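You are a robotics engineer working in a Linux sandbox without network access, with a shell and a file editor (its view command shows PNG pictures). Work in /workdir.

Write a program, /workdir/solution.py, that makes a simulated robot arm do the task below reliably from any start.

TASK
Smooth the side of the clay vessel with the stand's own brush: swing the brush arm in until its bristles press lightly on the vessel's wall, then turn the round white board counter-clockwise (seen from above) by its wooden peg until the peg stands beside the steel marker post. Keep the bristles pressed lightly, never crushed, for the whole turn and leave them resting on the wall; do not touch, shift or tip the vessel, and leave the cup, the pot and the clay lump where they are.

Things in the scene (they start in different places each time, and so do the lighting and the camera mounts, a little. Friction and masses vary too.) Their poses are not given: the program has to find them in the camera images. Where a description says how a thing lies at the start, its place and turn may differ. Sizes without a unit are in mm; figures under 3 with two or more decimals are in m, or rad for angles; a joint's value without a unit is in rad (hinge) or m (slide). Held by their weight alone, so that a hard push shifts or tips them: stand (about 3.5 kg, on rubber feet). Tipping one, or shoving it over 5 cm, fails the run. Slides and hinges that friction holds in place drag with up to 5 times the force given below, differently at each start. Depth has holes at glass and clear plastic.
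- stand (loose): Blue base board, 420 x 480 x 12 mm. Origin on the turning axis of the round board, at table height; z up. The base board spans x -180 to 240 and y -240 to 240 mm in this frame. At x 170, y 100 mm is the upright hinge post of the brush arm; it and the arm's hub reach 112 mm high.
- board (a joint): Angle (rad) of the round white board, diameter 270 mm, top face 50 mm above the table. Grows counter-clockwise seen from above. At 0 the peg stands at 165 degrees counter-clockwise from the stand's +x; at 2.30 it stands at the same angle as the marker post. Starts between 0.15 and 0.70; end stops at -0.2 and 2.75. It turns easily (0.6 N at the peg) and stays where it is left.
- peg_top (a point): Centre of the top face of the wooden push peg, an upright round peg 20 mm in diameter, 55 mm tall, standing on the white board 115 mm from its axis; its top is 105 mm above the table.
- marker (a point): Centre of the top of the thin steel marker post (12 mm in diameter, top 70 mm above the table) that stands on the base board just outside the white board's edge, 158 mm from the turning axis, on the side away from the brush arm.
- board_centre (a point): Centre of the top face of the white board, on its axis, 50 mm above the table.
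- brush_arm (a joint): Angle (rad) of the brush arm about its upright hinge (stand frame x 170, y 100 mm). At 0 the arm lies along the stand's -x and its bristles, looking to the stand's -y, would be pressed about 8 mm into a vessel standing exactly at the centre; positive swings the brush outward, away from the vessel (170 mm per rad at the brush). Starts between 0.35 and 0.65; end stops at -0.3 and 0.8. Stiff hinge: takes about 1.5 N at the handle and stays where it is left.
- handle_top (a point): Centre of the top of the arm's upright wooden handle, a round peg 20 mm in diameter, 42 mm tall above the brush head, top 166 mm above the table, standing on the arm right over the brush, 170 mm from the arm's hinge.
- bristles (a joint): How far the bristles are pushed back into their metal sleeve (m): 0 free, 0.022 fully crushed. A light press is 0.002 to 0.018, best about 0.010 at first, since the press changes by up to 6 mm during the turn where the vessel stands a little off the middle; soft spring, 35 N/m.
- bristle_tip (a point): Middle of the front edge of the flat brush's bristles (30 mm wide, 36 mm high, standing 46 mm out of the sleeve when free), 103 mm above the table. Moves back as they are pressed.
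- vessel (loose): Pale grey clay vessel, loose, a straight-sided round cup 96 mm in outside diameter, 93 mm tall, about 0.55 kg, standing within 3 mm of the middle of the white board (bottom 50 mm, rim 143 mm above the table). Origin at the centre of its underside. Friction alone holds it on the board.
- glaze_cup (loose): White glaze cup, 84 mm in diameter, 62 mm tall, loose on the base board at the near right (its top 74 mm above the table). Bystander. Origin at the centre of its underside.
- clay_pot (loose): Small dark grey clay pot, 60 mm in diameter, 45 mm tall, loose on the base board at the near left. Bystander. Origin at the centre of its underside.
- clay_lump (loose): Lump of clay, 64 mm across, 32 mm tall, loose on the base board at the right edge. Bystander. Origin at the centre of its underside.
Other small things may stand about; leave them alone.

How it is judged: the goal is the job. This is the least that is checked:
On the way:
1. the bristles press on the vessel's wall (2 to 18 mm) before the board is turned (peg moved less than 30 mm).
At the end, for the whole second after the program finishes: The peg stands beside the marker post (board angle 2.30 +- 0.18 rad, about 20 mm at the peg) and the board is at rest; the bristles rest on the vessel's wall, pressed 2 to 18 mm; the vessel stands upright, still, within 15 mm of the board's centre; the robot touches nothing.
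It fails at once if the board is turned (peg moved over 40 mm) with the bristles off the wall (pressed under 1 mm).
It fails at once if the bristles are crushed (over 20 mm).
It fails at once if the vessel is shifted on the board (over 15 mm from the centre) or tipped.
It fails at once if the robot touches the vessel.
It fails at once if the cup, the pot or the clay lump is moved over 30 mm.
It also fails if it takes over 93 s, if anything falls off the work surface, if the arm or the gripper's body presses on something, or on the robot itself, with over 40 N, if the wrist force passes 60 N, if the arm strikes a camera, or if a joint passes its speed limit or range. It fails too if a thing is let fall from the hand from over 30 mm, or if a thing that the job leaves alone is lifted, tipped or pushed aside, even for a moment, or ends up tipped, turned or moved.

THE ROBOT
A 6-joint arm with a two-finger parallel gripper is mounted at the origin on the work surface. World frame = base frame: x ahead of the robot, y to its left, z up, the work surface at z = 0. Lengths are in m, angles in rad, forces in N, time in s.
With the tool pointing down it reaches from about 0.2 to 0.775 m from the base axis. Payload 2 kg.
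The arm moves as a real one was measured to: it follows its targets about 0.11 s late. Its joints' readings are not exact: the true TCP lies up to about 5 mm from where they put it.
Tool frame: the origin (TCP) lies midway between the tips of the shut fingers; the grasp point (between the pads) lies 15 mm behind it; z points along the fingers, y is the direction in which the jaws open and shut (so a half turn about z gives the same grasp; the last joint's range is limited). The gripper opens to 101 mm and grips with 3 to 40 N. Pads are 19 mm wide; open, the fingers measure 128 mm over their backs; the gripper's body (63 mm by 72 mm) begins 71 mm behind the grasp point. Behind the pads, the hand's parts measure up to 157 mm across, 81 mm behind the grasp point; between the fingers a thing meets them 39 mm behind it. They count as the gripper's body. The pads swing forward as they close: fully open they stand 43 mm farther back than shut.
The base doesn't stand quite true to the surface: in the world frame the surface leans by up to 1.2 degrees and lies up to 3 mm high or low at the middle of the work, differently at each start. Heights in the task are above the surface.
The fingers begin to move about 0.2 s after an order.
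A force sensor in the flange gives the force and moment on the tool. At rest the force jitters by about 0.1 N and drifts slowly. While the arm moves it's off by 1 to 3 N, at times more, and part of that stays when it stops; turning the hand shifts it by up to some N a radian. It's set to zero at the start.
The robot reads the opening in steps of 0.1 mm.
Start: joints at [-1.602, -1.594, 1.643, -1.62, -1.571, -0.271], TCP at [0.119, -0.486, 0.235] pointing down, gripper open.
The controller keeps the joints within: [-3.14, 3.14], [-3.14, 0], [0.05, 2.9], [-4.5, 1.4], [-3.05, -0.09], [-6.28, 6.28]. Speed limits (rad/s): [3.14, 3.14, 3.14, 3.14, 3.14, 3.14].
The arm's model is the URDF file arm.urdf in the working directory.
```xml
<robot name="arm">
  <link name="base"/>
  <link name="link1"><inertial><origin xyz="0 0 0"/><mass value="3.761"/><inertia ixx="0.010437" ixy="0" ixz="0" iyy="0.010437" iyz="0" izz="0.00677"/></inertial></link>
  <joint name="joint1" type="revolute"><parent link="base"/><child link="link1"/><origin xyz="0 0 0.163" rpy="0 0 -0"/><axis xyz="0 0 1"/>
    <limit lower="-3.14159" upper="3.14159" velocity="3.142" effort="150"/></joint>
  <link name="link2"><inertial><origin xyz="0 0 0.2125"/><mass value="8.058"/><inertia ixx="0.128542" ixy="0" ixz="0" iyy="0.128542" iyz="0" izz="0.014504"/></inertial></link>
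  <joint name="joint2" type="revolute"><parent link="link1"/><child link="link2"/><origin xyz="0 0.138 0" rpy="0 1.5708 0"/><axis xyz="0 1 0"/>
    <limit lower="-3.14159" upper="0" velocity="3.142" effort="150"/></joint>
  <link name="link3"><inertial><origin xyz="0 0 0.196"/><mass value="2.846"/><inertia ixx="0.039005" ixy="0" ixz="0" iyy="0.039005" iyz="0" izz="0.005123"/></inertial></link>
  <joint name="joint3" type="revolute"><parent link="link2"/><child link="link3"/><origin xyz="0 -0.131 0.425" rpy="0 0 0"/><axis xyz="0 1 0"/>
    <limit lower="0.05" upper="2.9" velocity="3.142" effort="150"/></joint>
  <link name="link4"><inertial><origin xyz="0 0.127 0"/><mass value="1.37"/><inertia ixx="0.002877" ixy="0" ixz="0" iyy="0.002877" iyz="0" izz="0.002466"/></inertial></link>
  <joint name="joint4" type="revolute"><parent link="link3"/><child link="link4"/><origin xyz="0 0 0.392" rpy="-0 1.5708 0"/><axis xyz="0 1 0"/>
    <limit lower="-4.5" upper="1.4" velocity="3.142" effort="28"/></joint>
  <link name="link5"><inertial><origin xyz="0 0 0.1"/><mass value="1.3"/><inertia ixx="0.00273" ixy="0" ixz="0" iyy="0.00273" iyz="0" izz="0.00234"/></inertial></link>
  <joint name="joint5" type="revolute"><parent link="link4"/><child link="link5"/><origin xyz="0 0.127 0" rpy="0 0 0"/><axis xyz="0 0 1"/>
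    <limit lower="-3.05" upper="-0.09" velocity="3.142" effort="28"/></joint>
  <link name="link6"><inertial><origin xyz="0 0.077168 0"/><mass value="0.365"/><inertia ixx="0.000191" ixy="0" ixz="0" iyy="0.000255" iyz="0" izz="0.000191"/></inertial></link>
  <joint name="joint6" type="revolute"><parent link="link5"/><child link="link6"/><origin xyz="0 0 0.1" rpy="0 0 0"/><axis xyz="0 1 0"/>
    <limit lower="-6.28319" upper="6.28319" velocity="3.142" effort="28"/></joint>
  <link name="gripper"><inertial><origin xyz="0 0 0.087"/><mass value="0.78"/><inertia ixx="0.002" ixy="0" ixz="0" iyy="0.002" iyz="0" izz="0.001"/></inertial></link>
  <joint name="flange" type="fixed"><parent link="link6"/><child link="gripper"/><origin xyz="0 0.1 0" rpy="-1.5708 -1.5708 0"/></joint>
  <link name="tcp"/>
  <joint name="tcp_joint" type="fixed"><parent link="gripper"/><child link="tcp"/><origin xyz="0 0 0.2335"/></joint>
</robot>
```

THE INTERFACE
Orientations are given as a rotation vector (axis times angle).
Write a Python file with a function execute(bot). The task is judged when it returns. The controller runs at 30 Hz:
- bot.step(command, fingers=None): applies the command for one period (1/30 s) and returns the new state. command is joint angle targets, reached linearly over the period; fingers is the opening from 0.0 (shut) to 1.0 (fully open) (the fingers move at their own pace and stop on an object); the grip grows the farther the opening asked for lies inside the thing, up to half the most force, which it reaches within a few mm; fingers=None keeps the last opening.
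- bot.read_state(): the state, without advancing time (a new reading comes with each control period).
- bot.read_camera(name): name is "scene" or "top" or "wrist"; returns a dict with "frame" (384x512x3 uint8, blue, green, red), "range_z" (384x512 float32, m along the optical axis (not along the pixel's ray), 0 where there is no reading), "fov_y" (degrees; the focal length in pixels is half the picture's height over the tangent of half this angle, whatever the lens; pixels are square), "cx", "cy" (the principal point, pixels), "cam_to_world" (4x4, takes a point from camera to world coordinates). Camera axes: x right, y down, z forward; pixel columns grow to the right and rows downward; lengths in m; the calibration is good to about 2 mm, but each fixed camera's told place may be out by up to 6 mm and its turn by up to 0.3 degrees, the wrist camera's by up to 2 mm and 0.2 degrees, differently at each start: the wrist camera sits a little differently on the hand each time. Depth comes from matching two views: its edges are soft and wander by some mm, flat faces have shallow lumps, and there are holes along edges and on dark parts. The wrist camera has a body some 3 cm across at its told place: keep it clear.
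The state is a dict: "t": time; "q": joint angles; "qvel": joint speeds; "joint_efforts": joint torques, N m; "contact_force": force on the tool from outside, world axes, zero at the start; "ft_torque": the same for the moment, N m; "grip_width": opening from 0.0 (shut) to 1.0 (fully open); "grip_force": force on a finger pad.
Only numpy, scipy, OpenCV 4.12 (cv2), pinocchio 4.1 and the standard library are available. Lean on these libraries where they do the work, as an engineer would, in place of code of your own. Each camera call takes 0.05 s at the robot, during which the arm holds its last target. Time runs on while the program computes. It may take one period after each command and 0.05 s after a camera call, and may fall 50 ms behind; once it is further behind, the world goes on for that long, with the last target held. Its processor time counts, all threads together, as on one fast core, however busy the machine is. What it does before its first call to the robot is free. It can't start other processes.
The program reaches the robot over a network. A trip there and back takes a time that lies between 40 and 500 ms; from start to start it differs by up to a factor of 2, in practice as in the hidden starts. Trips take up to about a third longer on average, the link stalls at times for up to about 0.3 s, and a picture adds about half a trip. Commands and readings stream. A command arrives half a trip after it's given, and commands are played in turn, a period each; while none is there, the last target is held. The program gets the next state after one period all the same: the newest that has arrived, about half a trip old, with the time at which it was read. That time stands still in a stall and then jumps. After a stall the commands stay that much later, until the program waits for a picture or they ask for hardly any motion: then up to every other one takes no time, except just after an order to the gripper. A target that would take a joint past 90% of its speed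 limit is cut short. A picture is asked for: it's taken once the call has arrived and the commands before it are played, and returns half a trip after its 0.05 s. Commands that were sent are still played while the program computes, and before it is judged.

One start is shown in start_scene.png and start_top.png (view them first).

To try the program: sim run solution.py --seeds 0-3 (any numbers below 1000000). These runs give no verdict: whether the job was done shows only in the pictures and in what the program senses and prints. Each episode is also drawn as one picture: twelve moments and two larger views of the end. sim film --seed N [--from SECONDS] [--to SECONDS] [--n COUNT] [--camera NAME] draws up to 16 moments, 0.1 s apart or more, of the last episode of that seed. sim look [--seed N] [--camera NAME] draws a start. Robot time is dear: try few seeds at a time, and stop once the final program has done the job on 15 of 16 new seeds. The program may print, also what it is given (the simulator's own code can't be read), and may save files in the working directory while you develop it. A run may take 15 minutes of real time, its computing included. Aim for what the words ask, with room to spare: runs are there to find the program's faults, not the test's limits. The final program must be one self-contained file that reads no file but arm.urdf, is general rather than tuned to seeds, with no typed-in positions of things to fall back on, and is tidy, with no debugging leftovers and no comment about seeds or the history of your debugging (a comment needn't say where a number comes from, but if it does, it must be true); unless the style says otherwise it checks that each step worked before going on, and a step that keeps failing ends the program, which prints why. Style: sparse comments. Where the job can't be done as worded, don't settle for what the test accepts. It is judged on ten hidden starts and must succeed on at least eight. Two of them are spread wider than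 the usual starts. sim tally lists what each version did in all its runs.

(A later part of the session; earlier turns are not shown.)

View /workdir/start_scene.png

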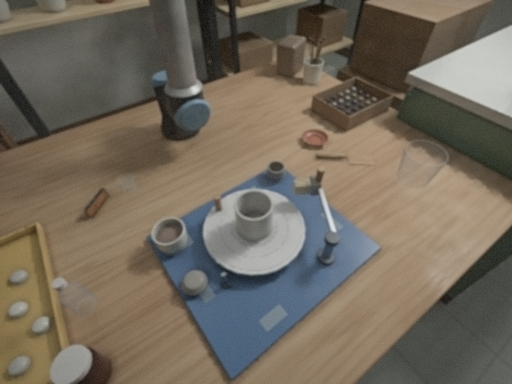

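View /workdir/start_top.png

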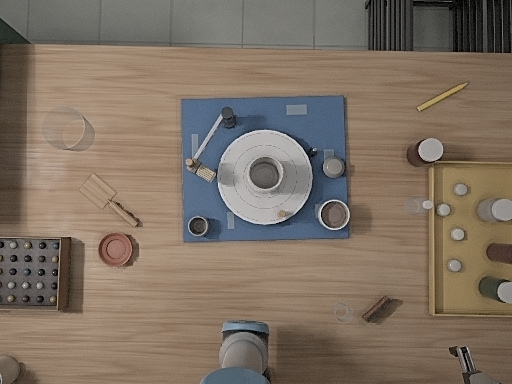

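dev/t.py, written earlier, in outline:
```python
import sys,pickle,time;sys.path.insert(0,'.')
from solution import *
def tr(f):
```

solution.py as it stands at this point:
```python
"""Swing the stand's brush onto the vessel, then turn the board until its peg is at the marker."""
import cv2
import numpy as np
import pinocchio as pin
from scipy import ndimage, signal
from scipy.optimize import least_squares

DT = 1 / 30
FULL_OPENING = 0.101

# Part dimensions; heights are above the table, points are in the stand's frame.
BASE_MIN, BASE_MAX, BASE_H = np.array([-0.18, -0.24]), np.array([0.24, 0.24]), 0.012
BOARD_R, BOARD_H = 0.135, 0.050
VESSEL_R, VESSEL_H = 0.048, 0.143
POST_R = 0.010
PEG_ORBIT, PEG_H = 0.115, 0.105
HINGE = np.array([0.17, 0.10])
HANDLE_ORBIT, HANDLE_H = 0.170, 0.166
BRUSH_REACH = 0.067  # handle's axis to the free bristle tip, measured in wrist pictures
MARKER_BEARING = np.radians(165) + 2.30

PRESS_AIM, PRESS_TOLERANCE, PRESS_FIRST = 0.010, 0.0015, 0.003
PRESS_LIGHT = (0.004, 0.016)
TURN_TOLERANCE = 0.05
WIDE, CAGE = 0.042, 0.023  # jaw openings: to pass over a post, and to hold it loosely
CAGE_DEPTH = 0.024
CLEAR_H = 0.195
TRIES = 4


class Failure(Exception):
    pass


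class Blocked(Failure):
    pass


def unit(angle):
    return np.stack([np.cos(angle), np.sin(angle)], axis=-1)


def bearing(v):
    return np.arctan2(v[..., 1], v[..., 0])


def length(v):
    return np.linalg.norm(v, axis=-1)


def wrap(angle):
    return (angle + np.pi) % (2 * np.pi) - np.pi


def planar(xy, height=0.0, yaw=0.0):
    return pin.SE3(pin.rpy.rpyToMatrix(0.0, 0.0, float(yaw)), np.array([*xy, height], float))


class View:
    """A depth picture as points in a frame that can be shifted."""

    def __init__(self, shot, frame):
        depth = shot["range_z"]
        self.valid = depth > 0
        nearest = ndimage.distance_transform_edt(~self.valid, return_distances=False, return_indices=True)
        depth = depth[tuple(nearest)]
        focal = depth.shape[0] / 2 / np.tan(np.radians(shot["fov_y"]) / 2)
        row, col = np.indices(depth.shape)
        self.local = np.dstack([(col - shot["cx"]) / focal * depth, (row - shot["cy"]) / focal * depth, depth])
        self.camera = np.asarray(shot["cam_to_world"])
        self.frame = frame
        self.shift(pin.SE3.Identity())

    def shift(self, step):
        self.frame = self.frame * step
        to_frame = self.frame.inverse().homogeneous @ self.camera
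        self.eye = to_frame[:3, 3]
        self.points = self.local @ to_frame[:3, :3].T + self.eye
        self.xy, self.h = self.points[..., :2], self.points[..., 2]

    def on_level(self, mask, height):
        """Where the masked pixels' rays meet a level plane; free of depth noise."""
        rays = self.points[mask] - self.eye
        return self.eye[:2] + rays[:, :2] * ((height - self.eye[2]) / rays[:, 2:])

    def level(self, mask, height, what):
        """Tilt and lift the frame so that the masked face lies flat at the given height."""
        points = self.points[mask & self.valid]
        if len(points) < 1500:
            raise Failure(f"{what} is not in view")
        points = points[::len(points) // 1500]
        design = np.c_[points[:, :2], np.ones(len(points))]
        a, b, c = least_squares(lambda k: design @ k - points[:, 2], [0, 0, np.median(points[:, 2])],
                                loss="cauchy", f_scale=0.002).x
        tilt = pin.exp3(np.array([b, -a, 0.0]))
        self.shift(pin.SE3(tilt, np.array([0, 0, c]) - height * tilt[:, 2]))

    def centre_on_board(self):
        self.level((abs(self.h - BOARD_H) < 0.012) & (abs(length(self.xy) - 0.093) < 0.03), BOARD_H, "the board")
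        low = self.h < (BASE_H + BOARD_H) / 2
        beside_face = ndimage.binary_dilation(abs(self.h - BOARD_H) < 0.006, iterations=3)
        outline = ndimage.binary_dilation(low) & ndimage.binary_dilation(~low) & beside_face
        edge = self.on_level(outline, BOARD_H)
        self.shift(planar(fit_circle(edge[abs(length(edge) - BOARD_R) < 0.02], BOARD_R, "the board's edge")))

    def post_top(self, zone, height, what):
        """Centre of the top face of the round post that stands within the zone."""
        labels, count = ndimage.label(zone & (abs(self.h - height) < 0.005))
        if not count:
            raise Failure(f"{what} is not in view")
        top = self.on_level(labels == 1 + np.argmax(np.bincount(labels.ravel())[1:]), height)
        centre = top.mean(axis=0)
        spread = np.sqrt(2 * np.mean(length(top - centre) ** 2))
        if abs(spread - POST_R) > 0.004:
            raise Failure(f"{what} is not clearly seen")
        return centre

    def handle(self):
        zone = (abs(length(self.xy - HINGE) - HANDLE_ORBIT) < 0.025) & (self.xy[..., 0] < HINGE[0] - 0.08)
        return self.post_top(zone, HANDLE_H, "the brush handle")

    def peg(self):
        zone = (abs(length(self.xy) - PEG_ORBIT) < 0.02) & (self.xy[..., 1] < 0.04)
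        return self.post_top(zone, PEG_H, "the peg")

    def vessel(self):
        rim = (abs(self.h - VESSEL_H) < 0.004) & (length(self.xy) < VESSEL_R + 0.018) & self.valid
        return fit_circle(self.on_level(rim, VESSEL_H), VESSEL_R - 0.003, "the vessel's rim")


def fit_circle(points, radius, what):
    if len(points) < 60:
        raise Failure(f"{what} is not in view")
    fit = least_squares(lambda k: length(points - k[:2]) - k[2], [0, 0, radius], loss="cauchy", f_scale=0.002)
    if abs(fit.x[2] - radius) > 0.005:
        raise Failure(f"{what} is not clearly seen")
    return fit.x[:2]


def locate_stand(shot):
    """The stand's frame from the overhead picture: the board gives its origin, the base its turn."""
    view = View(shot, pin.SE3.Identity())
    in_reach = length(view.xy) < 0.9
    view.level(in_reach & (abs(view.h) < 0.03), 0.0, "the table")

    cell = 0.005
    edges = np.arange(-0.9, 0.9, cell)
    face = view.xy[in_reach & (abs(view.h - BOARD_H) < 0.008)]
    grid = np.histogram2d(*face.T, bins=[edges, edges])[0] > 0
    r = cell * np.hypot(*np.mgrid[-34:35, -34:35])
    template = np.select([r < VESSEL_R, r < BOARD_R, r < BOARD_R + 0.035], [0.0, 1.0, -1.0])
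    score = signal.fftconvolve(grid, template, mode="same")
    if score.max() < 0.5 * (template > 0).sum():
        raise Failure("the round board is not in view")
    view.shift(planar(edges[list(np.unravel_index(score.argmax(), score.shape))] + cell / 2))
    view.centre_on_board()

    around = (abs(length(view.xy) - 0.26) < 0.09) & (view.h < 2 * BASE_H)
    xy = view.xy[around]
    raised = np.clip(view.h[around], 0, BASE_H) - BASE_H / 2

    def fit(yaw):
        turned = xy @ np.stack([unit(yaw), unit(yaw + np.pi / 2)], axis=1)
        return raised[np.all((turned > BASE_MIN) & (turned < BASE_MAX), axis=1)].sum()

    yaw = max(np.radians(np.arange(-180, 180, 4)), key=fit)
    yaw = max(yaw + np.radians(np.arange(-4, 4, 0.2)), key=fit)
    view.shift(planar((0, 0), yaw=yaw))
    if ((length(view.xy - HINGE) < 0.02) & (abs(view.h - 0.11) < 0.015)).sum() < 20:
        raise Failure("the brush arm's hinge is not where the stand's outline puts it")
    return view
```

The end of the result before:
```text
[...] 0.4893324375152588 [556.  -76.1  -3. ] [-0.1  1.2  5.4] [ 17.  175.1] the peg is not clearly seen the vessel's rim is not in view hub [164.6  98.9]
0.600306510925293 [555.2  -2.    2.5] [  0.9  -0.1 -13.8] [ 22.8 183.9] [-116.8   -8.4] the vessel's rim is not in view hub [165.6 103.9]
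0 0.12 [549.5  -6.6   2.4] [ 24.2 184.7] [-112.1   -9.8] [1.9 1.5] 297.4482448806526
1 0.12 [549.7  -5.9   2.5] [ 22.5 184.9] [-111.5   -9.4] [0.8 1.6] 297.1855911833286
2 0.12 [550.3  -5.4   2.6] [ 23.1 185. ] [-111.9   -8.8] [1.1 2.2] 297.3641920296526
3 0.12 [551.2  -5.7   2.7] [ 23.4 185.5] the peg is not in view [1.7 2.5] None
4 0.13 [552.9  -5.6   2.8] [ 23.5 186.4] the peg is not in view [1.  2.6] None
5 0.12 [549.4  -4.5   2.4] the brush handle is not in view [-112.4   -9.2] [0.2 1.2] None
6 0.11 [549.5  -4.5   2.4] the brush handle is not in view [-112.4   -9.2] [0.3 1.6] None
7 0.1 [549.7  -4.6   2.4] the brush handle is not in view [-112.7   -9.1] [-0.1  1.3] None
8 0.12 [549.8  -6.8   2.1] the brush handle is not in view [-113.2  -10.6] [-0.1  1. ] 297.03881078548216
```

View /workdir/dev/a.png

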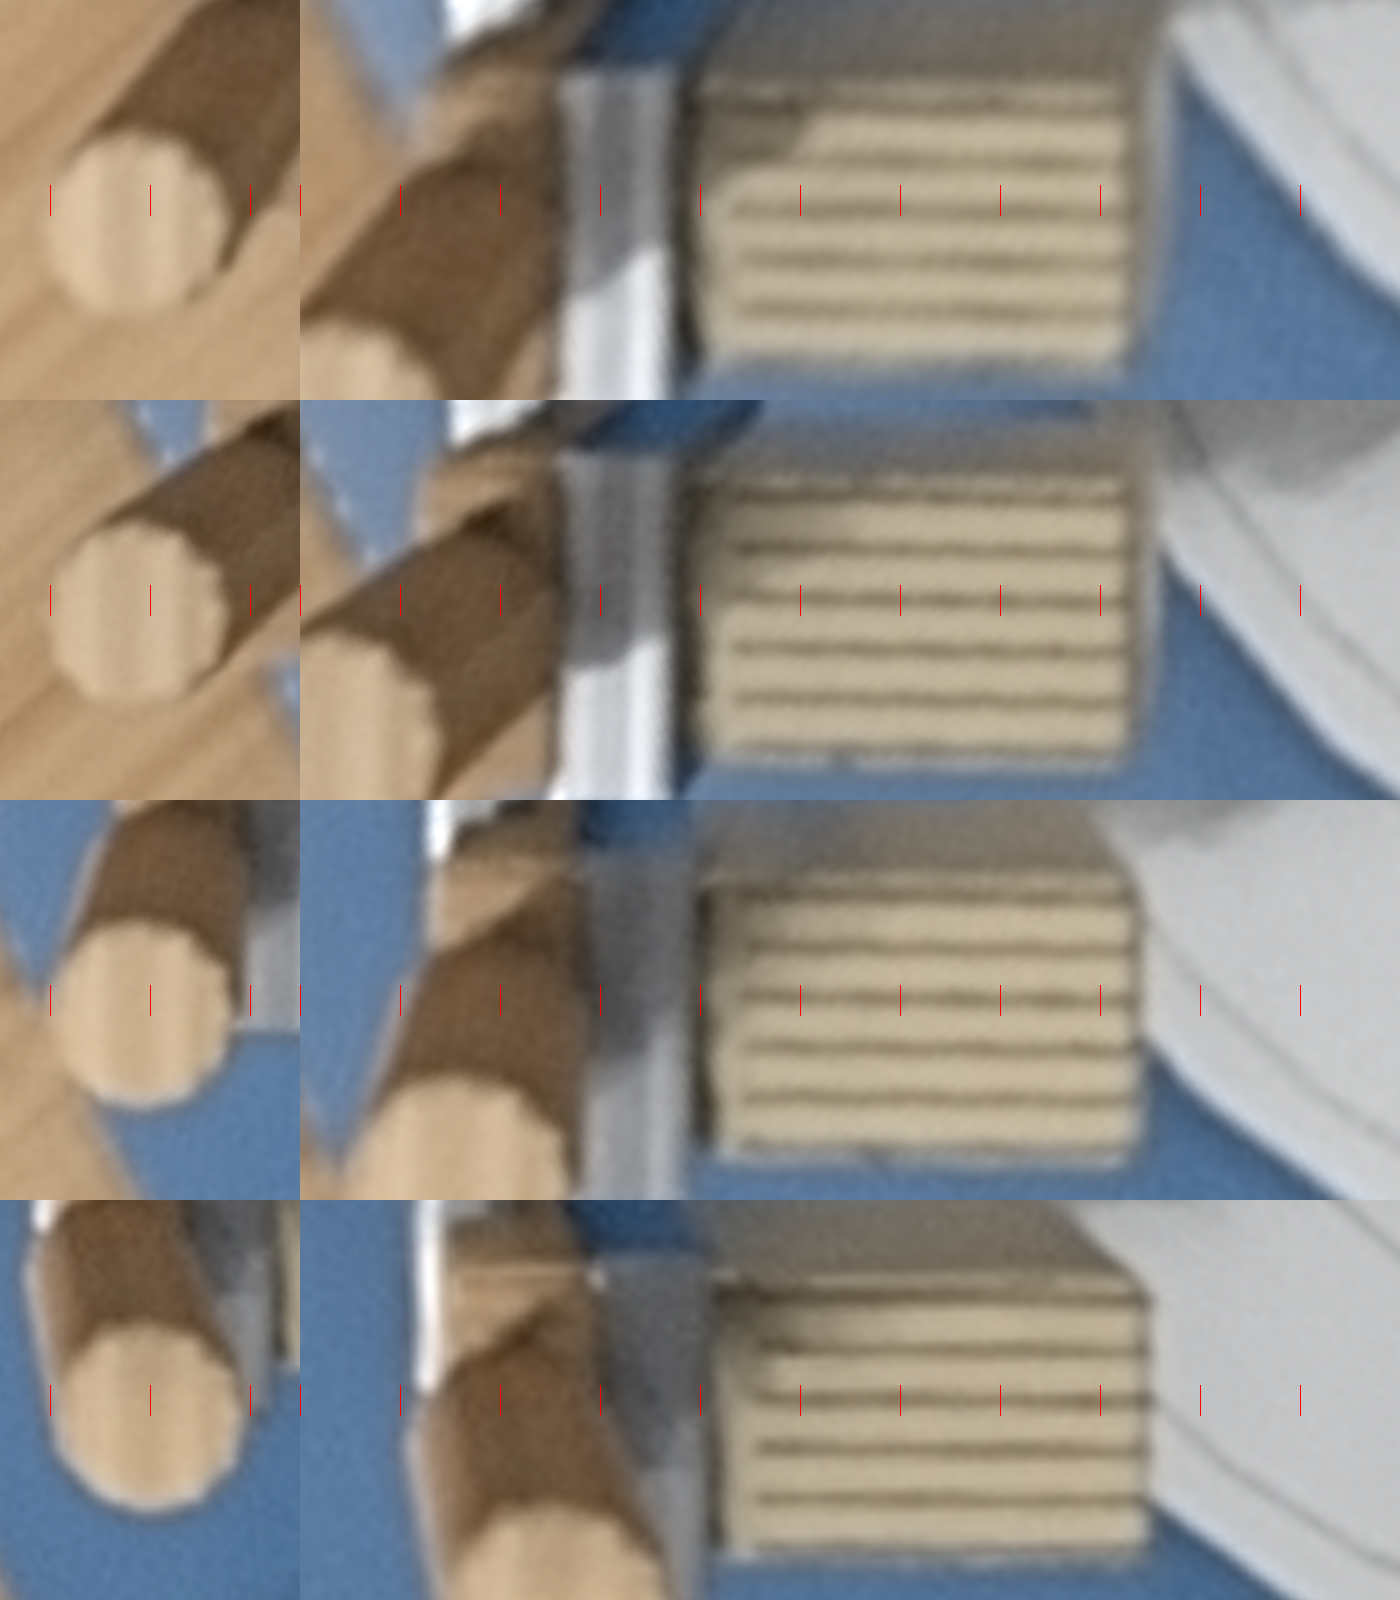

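```bash
cd /workdir; cat > dev/t2.py <<'E'
import sys,pickle,time;sys.path[:0]=['.','dev']
from t import *
import solution
d=pickle.load(open('dev/w_0.pkl','rb'));v=locate_stand(d['top'])
def proj(shot,v,xy,h):
    P=np.concatenate([xy,np.full(xy.shape[:-1]+(1,),h)],-1);T=np.linalg.inv(v.camera)@v.frame.homogeneous
    Q=P@T[:3,:3].T+T[:3,3];f=192/np.tan(np.radians(shot['fov_y'])/2)
    return cv2.remap(shot['frame'],(Q[...,0]/Q[...,2]*f+shot['cx']).astype('f4'),(Q[...,1]/Q[...,2]*f+shot['cy']).astype('f4'),cv2.INTER_CUBIC)
o=[]
for i in (0,3,4,5):
    s=d['views'][i][0];w=View(s,v.frame);w.centre_on_board()
    th=np.linspace(0,2*np.pi,1400)
    for c,R,h in ((np.zeros(2),.135,.05),(w.vessel(),.048,.143)):
        r=R+np.arange(-90,90)/10000
        im=proj(s,w,c+r[:,None,None]*unit(th)[None],h);im[90,::4]=(0,0,255);o.append(im)
cv2.imwrite('dev/a.png',np.vstack(o))
E
python3 dev/t2.py
```

View /workdir/dev/a.png

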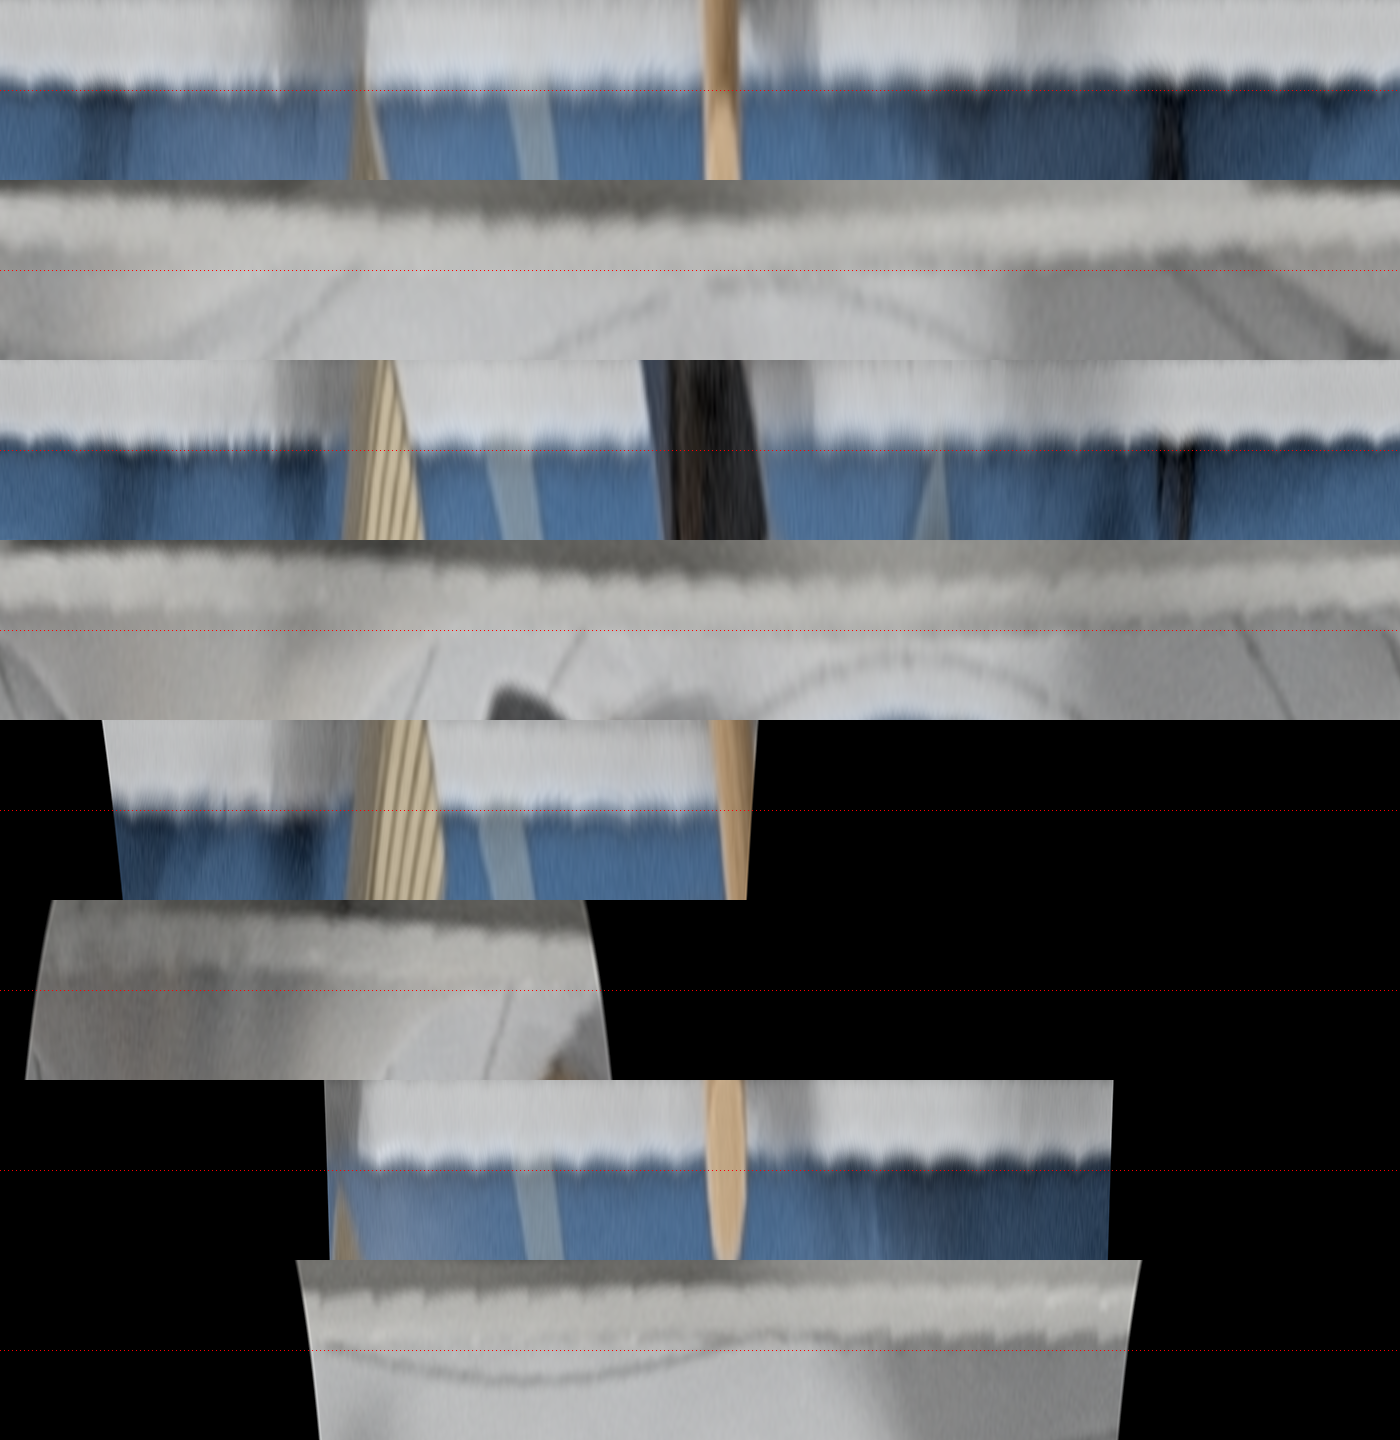

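```bash
cd /workdir; python3 - <<'E'
s=open('solution.py').read()
s=s.replace("BRUSH_REACH = 0.067","BRUSH_REACH = 0.065")
a=s.index("PRESS_AIM,");b=s.index("class Failure")
s=s[:a]+'''PEG_START_BEARING = np.radians(165) + (0.15 + 0.70) / 2
LONGEST_TURN = 2.30 - 0.15

PRESS_AIM, PRESS_TOLERANCE = 0.010, 0.0015
PRESS_FIRST = 0.003  # the first swing stops short, as the hand's error is still unknown
PRESS_LIGHT = (0.004, 0.016)
TURN_TOLERANCE = 0.04
WIDE, CAGE = 0.040, 0.023  # jaw openings: to pass over a post, and to hold it loosely
CAGE_DEPTH = 0.024
CLEAR_H = 0.195
TRIES = 4


'''+s[b:]
s=s.replace("+ 2.30\n\nPEG_START","+ 2.30\nPEG_START")
s=s.replace('''its turn."""
    view = View(shot''','''its turn."""
    view = View(shot''').replace('''puts it")
    return view
''','''puts it")
    return view.frame
''')
s+='''

def ease(duration):
    u = np.linspace(0, 1, max(2, int(duration / DT)) + 1)[1:]
    return u ** 3 * (10 - 15 * u + 6 * u ** 2)


class Robot:
    """Moves the hand, pointing down, to poses (x, y, height, yaw) in the stand's frame."""

    POINT_DOWN = pin.SE3(np.diag([1.0, -1.0, -1.0]), np.zeros(3))

    def __init__(self, bot):
        self.bot = bot
        self.model = pin.buildModelFromUrdf("arm.urdf")
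        self.data = self.model.createData()
        self.tcp = self.model.getFrameId("tcp")
        self.state = bot.read_state()
        self.q = np.array(self.state["q"], float)
        self.stand = None

    def hand(self, q):
        pin.framesForwardKinematics(self.model, self.data, q)
        return self.data.oMf[self.tcp]

    def pose(self):
        hand = self.stand.actInv(self.hand(self.q))
        return np.array([*hand.translation, bearing(hand.rotation[:, 0])])

    def solve(self, pose, q):
        target = self.stand * planar(pose[:2], pose[2], pose[3]) * self.POINT_DOWN
        for _ in range(100):
            error = pin.log6(self.hand(q).actInv(target)).vector
            if length(error) < 1e-6:
                if np.all((q > self.model.lowerPositionLimit) & (q < self.model.upperPositionLimit)):
                    return q
                break
            jac = pin.computeFrameJacobian(self.model, self.data, q, self.tcp)
            step = np.linalg.solve(jac.T @ jac + 1e-6 * np.eye(6), jac.T @ error)
            q = q + step * min(1.0, 0.3 / abs(step).max())
        raise Failure("the stand is out of reach")

    def play(self, targets, opening=None, force_limit=np.inf):
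        fingers = None if opening is None else opening / FULL_OPENING
        rest = np.array(self.state["contact_force"])
        strained = 0
        for self.q in targets:
            self.state = self.bot.step(self.q, fingers)
            force = length(self.state["contact_force"] - rest)
            strained = strained + 1 if force > force_limit else 0
            if strained >= 2:
                raise Blocked(f"the hand met {force:.0f} N")

    def hold(self, duration, opening=None):
        self.play([self.q] * round(duration / DT), opening)

    def follow(self, poses, force_limit=np.inf):
        targets = [self.q]
        for pose in poses:
            targets.append(self.solve(pose, targets[-1]))
        self.play(targets[1:], force_limit=force_limit)

    def move(self, pose, speed=0.12, force_limit=np.inf):
        start = self.pose()
        change = np.asarray(pose) - start
        duration = max(0.5, length(change[:3]) / speed, abs(change[3]) / 0.8)
        self.follow(start + np.outer(ease(duration), change), force_limit)

    def swing_to(self, pose):
        change = self.solve(pose, self.q) - self.q
        self.play(self.q + np.outer(ease(max(1.0, abs(change).max() / 0.7)), change), WIDE)

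    def jaws(self, opening):
        for _ in range(25):
            self.hold(0.1, opening)
            if abs(self.state["grip_width"] * FULL_OPENING - opening) < 0.001:
                return
        raise Blocked("the jaws did not reach their opening")

    def withdraw(self):
        self.jaws(WIDE)
        x, y, _, yaw = self.pose()
        self.move([x, y, CLEAR_H, yaw], speed=0.08)

    def look(self, pose, measure):
        """Refit the stand's frame to a wrist picture taken from the pose, and measure in it."""
        for attempt in range(TRIES):
            self.move(np.add(pose, [0, 0, 0.015 * attempt, 0]))
            self.hold(0.4)
            view = View(self.bot.read_camera("wrist"), self.stand)
            try:
                view.centre_on_board()
                found = measure(view)
            except Failure as failure:
                reason = failure
            else:
                self.stand = view.frame
                return found
        raise reason


class Crank:
    """An upright post that circles a pivot. The jaws cage it loosely and push along its path,
    so a small error in the radius only slides it along the pads."""

    def __init__(self, robot, pivot, radius, height):
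        self.robot, self.pivot, self.radius, self.height = robot, pivot, radius, height
        self.lead = 0.0  # learnt: how far ahead of the post's wanted bearing the hand must be sent
        self.sent_to = None

    def bearing_of(self, xy):
        return bearing(xy - self.pivot) % (2 * np.pi)

    def pose(self, angle, height):
        return [*(self.pivot + self.radius * unit(angle)), height, angle - np.pi]

    def push(self, start, goal, speed):
        """Push the post from the bearing at which it was just seen to the goal, and let go."""
        if self.sent_to is not None and abs(self.sent_to - start) * self.radius < 0.008:
            self.lead += self.sent_to - start
        self.sent_to = None
        slack = np.sign(goal - start) * (CAGE / 2 - POST_R) / self.radius
        first, sweep = start + self.lead, goal - start + slack
        low = self.height - CAGE_DEPTH
        robot = self.robot
        robot.move(self.pose(first, CLEAR_H))
        try:
            robot.move(self.pose(first, self.height + 0.012))
            robot.move(self.pose(first, low), speed=0.025, force_limit=10)
            robot.jaws(CAGE)
            steps = ease(0.7 + abs(sweep) * self.radius / speed)
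            robot.follow([self.pose(first + u * sweep, low) for u in steps], force_limit=20)
            robot.hold(0.3)
            self.sent_to = goal
        except Blocked as blocked:
            print(f"Backing off: {blocked}.")
        robot.withdraw()


def press(handle, vessel):
    return BRUSH_REACH + VESSEL_R - length(handle - vessel)


def set_brush(robot, arm, turn_ahead, good_enough):
    """Swing the brush until the press is light over the whole of the turn that lies ahead."""
    for attempt in range(TRIES + 1):
        handle, vessel = robot.look([-0.02, 0.075, 0.22, 0.0], lambda view: (view.handle(), view.vessel()))
        if length(vessel) > 0.012:
            raise Failure("the vessel is not at the middle of the board")
        vessel_path = length(vessel) * unit(bearing(vessel) + np.linspace(0, turn_ahead, 20))
        presses = press(handle, vessel_path)
        print(f"Press {presses[0] * 1e3:.1f} mm ({presses.min() * 1e3:.1f} to {presses.max() * 1e3:.1f} ahead).")
        if good_enough(presses, attempt == TRIES):
            return
        if attempt < TRIES:
            start = arm.bearing_of(handle)
            angles = np.linspace(np.pi - 0.3, np.pi + 0.15, 450)
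            handles = HINGE + length(handle - HINGE) * unit(angles)
            options = press(handles[:, None], vessel_path)
            aim = PRESS_FIRST if presses[0] < -0.015 else PRESS_AIM
            goal = angles[np.argmin(abs(options - aim).max(axis=1))]
            arm.push(start, goal, speed=0.04)
    raise Failure("the brush would not settle at a light press")


def turn_board(robot, board):
    expected = PEG_START_BEARING
    for attempt in range(TRIES + 1):
        peg = board.bearing_of(robot.look(board.pose(expected, CLEAR_H), View.peg))
        print(f"Peg {MARKER_BEARING - peg:.3f} rad short of the marker.")
        if abs(MARKER_BEARING - peg) < TURN_TOLERANCE:
            return
        if attempt < TRIES:
            board.push(peg, MARKER_BEARING, speed=0.03)
            expected = robot.pose()[3] + np.pi
    raise Failure("the peg would not come to the marker")


def is_light(presses, _last_try):
    return PRESS_LIGHT[0] < presses.min() and presses.max() < PRESS_LIGHT[1]


def is_centred(presses, last_try):
    centred = abs((presses.min() + presses.max()) / 2 - PRESS_AIM) < PRESS_TOLERANCE
    return is_light(presses, last_try) and (centred or last_try)


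def find_stand(bot):
    for _ in range(TRIES):
        try:
            return locate_stand(bot.read_camera("top"))
        except Failure as failure:
            reason = failure
    raise reason


def execute(bot):
    robot = Robot(bot)
    arm = Crank(robot, HINGE, HANDLE_ORBIT, HANDLE_H)
    board = Crank(robot, np.zeros(2), PEG_ORBIT, PEG_H)
    try:
        robot.stand = find_stand(bot)
        robot.swing_to([-0.02, 0.075, 0.26, 0.0])
        set_brush(robot, arm, LONGEST_TURN, is_centred)
        turn_board(robot, board)
        set_brush(robot, arm, 0.0, is_light)
        print("Done: the peg is at the marker and the bristles rest on the wall.")
    except Failure as failure:
        print(f"Stopped: {failure}.")
'''
open('solution.py','w').write(s)
E
cat > dev/tail.py <<'E'

import pickle,glob
_exec=execute
class _Spy:
    def __init__(s,b): s.b=b;s.log=[];s.shots=[]
    def read_state(s): return s.b.read_state()
    def step(s,q,f=None):
        st=s.b.step(q,f);s.log.append((st['t'],*st['contact_force'],st['grip_width'],st['grip_force']));return st
    def read_camera(s,n):
        c=s.b.read_camera(n);s.shots.append((n,s.b.read_state()['t'],c));return c
_w=Robot.withdraw
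def _withdraw(self):
    self.bot.shots.append(('caged',0,self.bot.b.read_camera('wrist')));_w(self)
def execute(bot):
    spy=_Spy(bot)
    if CAGED: Robot.withdraw=_withdraw
    try:_exec(spy)
    finally:
        k=len(glob.glob('/workdir/dev/r_*.pkl'));print('log',k)
        pickle.dump((np.array(spy.log),spy.shots),open(f'/workdir/dev/r_{k}.pkl','wb'))
E
(cat solution.py; echo CAGED=True; cat dev/tail.py) > dev/run.py; sim run dev/run.py --seeds 2
```

```text
seed 2: ran (40.66 s, 0.31 s of it while the program computed)
  peaks (forces smoothed over 0.04 s; joint_speed as a share of its limit): {'wrist_N': 4.83, 'joint_speed': 0.55}
  printed:
    Press -71.1 mm (-74.1 to -70.8 ahead).
    Press 3.9 mm (1.4 to 4.3 ahead).
    Press 10.8 mm (8.2 to 11.1 ahead).
    Peg 1.956 rad short of the marker.
    Peg -0.003 rad short of the marker.
    Press 9.7 mm (9.7 to 9.7 ahead).
    Done: the peg is at the marker and the bristles rest on the wall.
    log 0
seed 2 drawn, picture: /workdir/pics/film_4_2.png
1 run
```

```bash
cd /workdir; cat > dev/rep.py <<'E'
import sys,pickle;sys.path[:0]=['.','dev']
from t import *
rows=[];W=[]
for k in sys.argv[1:]:
    log,shots=pickle.load(open(f'dev/r_{k}.pkl','rb'))
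    fr=locate_stand(shots[0][2]);r=[];ws=[]
    for n,t,s in shots[1:]:
        r.append(s['frame'])
        if n=='wrist':
            w=View(s,fr);w.centre_on_board()
            try:
                H=w.handle();V=w.vessel()
                if w.eye[1]<.07 or w.eye[0]<.04: continue
                im=warp(s,w,.121,H,bearing(H-HINGE)+np.pi/2+.035,size=(.09,.04),s=5000)
                for x in range(0,450,25):cv2.line(im,(x,95),(x,105 if x%50 else 115),(0,0,255))
                cv2.putText(im,f'{k}: {press(H,V)*1e3:.1f}',(5,20),0,.6,(0,0,255),2);ws.append(im)
            except Failure:pass
    W.append(np.hstack([ws[0],ws[-2],ws[-1]]));rows+=r
rows+=[rows[0]*0]*(-len(rows)%3)
cv2.imwrite('dev/a.png',np.vstack([np.hstack(rows[i:i+3]) for i in range(0,len(rows),3)]))
cv2.imwrite('dev/b.png',np.vstack(W))
E
python3 dev/rep.py 0
```

View /workdir/dev/a.png

View /workdir/dev/b.png

View /workdir/pics/film_4_2.png

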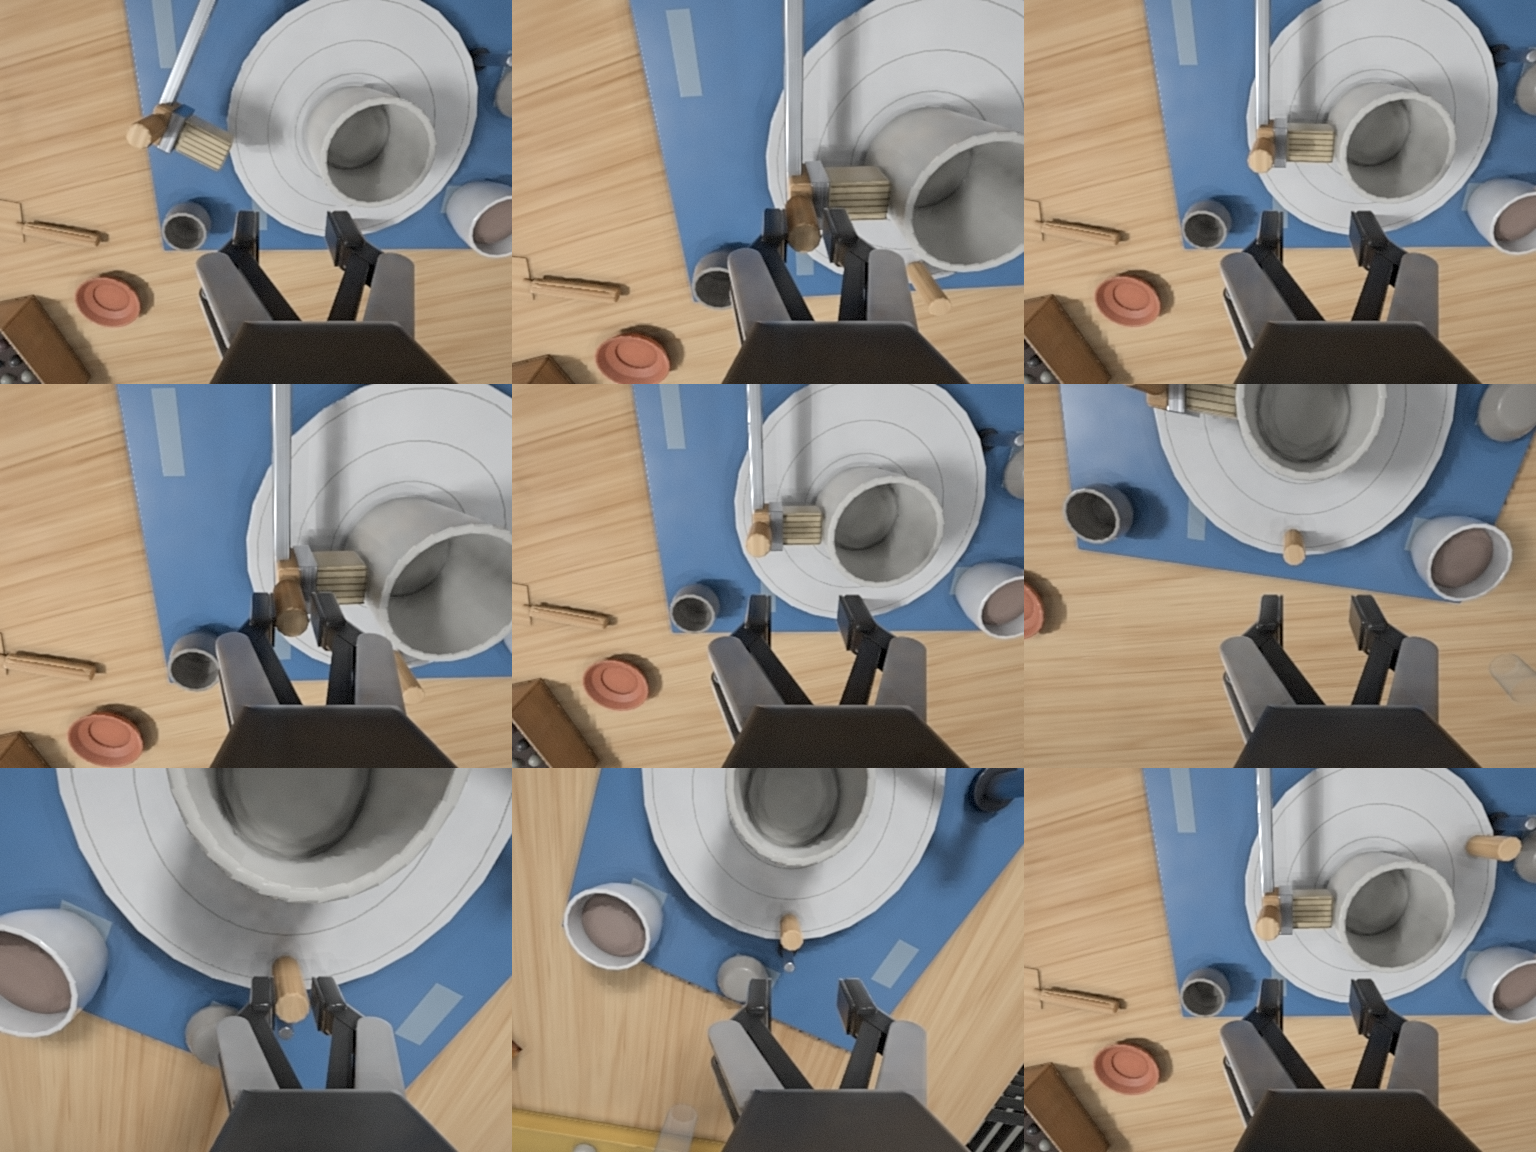

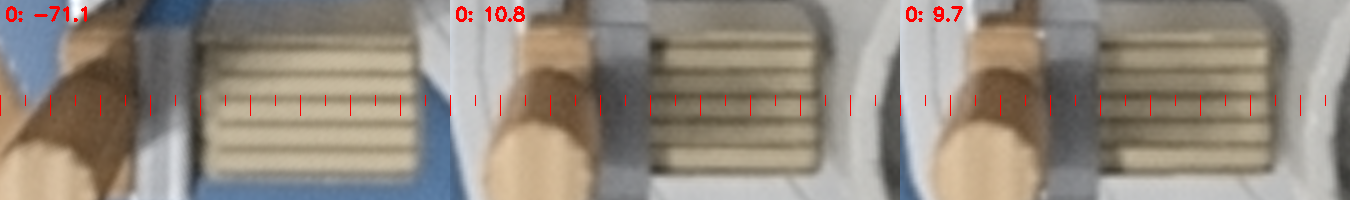

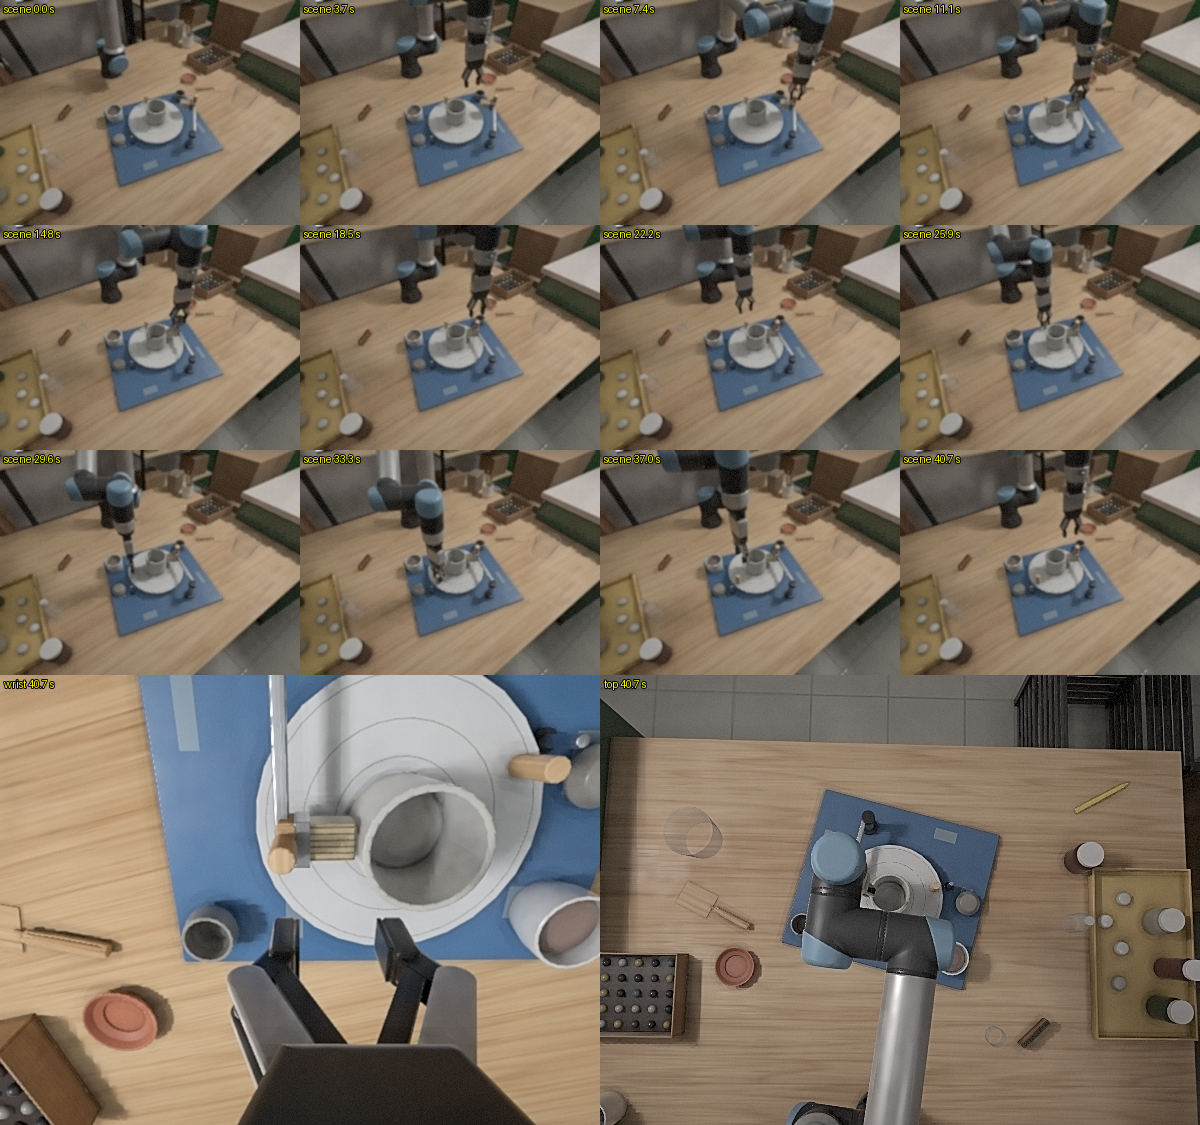

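```bash
cd /workdir; cat > dev/kin.py <<'E'
import sys,itertools;sys.path[:0]=['.']
from solution import *
class B:
    def __init__(s):s.q=[np.array([-1.602,-1.594,1.643,-1.62,-1.571,-0.271])];s.f=1
    def read_state(s):return dict(q=s.q[-1],contact_force=np.zeros(3),grip_width=s.f)
    def step(s,q,f=None):
        s.q.append(q);s.f=f or s.f;return s.read_state()
for x,y,yaw in itertools.product((.42,.55,.68),(-.18,.18),(-.8,0,.8)):
    b=B();r=Robot(b);r.stand=planar((x,y),0,yaw)
    try:
        r.swing_to([-0.02,0.075,0.26,0]);z=min(r.hand(q).translation[2] for q in b.q)
        r.move([-0.02,0.075,0.22,0]);Crank(r,HINGE,.17,.166).push(np.pi-.69,np.pi,.04)
        c=Crank(r,np.zeros(2),.115,.105);r.move(c.pose(3.3,.195));c.push(3.03,MARKER_BEARING,.03);r.move([-0.02,0.075,0.22,0])
        Q=np.array(b.q);print(x,y,yaw,'zmin',round(z,3),'vmax',abs(np.diff(Q,axis=0)).max().round(3)*30,Q.min(0).round(1),Q.max(0).round(1))
    except Failure as e:print(x,y,yaw,e)
E
OMP_NUM_THREADS=1 python3 dev/kin.py; (cat solution.py; echo CAGED=True; cat dev/tail.py) > dev/run.py; sim run dev/run.py --seeds 10-13
```

```text
0.42 -0.18 -0.8 zmin 0.235 vmax 1.83 [-1.6 -2.   1.5 -2.  -1.6 -2.2] [-0.3 -1.3  2.3 -1.6 -1.6  1.2]
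0.42 -0.18 0 zmin 0.235 vmax 1.65 [-1.6 -2.   1.6 -2.  -1.6 -2.8] [-0.2 -1.4  2.3 -1.5 -1.6  0.5]
0.42 -0.18 0.8 zmin 0.235 vmax 1.47 [-1.6 -2.1  1.6 -2.  -1.6 -3.5] [-0.5 -1.3  2.2 -1.5 -1.6 -0.3]
0.42 0.18 -0.8 zmin 0.235 vmax 1.7999999999999998 [-1.6 -1.9  1.3 -2.  -1.6 -1.4] [ 0.4 -1.2  2.3 -1.6 -1.6  1.7]
0.42 0.18 0 zmin 0.235 vmax 1.83 [-1.6 -2.   1.5 -2.  -1.6 -2.2] [ 0.5 -1.3  2.3 -1.6 -1.6  1.2]
0.42 0.18 0.8 zmin 0.235 vmax 1.65 [-1.6 -2.   1.6 -2.  -1.6 -2.8] [ 0.6 -1.4  2.3 -1.5 -1.6  0.5]
0.55 -0.18 -0.8 zmin 0.235 vmax 1.77 [-1.6 -1.7  1.  -2.  -1.6 -2. ] [-0.3 -1.   2.  -1.5 -1.6  1.2]
0.55 -0.18 0 zmin 0.235 vmax 1.65 [-1.6 -1.7  1.3 -2.  -1.6 -2.7] [-0.2 -1.1  2.  -1.6 -1.6  0.5]
0.55 -0.18 0.8 zmin 0.235 vmax 1.47 [-1.6 -1.8  1.1 -2.  -1.6 -3.4] [-0.3 -1.1  2.  -1.6 -1.6 -0.3]
0.55 0.18 -0.8 zmin 0.235 vmax 1.74 [-1.6 -1.6  0.7 -2.  -1.6 -1.4] [ 0.3 -0.8  2.  -1.4 -1.6  1.7]
0.55 0.18 0 zmin 0.235 vmax 1.74 [-1.6 -1.7  1.1 -2.  -1.6 -2.1] [ 0.4 -1.1  2.  -1.5 -1.6  1.1]
0.55 0.18 0.8 zmin 0.235 vmax 1.6199999999999999 [-1.6 -1.6  1.2 -2.  -1.6 -2.8] [ 0.4 -1.1  2.  -1.6 -1.6  0.3]
0.68 -0.18 -0.8 the stand is out of reach
0.68 -0.18 0 zmin 0.235 vmax 1.65 [-1.6 -1.6  0.7 -2.  -1.6 -2.6] [-0.1 -0.8  1.7 -1.4 -1.6  0.5]
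0.68 -0.18 0.8 zmin 0.235 vmax 1.5 [-1.6 -1.6  0.5 -1.9 -1.6 -3.3] [-0.3 -0.7  1.7 -1.3 -1.6 -0.3]
0.68 0.18 -0.8 the stand is out of reach
0.68 0.18 0 zmin 0.235 vmax 1.71 [-1.6 -1.6  0.5 -2.  -1.6 -2.1] [ 0.3 -0.7  1.7 -1.3 -1.6  1. ]
0.68 0.18 0.8 zmin 0.235 vmax 1.5899999999999999 [-1.6 -1.6  0.6 -2.  -1.6 -2.8] [ 0.4 -0.8  1.7 -1.4 -1.6  0.2]
seed 10: ran (41.54 s, 0.2 s of it while the program computed)
  peaks (forces smoothed over 0.04 s; joint_speed as a share of its limit): {'wrist_N': 8.26, 'joint_speed': 0.54}
  printed:
    Press -89.0 mm (-89.0 to -87.7 ahead).
    Press 0.0 mm (0.0 to 1.5 ahead).
    Press 9.2 mm (9.2 to 10.6 ahead).
    Peg 2.015 rad short of the marker.
    Peg -0.011 rad short of the marker.
    Press 11.7 mm (11.7 to 11.7 ahead).
    Done: the peg is at the marker and the bristles rest on the wall.
    log 3
seed 11: ran (39.0 s, 0.24 s of it while the program computed)
  peaks (forces smoothed over 0.04 s; joint_speed as a share of its limit): {'wrist_N': 2.9, 'joint_speed': 0.56}
  printed:
    Press -57.0 mm (-62.4 to -57.0 ahead).
    Press 6.4 mm (1.2 to 6.4 ahead).
    Press 12.2 mm (6.9 to 12.2 ahead).
    Peg 1.605 rad short of the marker.
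    Peg -0.003 rad short of the marker.
    Press 8.8 mm (8.8 to 8.8 ahead).
    Done: the peg is at the marker and the bristles rest on the wall.
    log 2
seed 12: ran (40.48 s, 0.31 s of it while the program computed)
  peaks (forces smoothed over 0.04 s; joint_speed as a share of its limit): {'wrist_N': 5.25, 'joint_speed': 0.55}
  printed:
    Press -93.7 mm (-93.7 to -93.4 ahead).
    Press 2.0 mm (2.0 to 2.5 ahead).
    Press 9.7 mm (9.7 to 10.0 ahead).
    Peg 1.772 rad short of the marker.
    Peg -0.027 rad short of the marker.
    Press 10.4 mm (10.4 to 10.4 ahead).
    Done: the peg is at the marker and the bristles rest on the wall.
    log 1
seed 13: ran (42.71 s, 0.17 s of it while the program computed)
  peaks (forces smoothed over 0.04 s; joint_speed as a share of its limit): {'wrist_N': 3.51, 'joint_speed': 0.53}
  printed:
    Press -83.2 mm (-88.7 to -83.2 ahead).
    Press 6.2 mm (0.9 to 6.2 ahead).
    Press 12.9 mm (7.3 to 12.9 ahead).
    Peg 2.003 rad short of the marker.
    Peg -0.016 rad short of the marker.
    Press 8.3 mm (8.3 to 8.3 ahead).
    Done: the peg is at the marker and the bristles rest on the wall.
    log 4
seed 10 drawn, picture: /workdir/pics/film_8_10.png
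seed 11 drawn, picture: /workdir/pics/film_8_11.png
seed 12 drawn, picture: /workdir/pics/film_8_12.png
seed 13 drawn, picture: /workdir/pics/film_8_13.png
4 run
```

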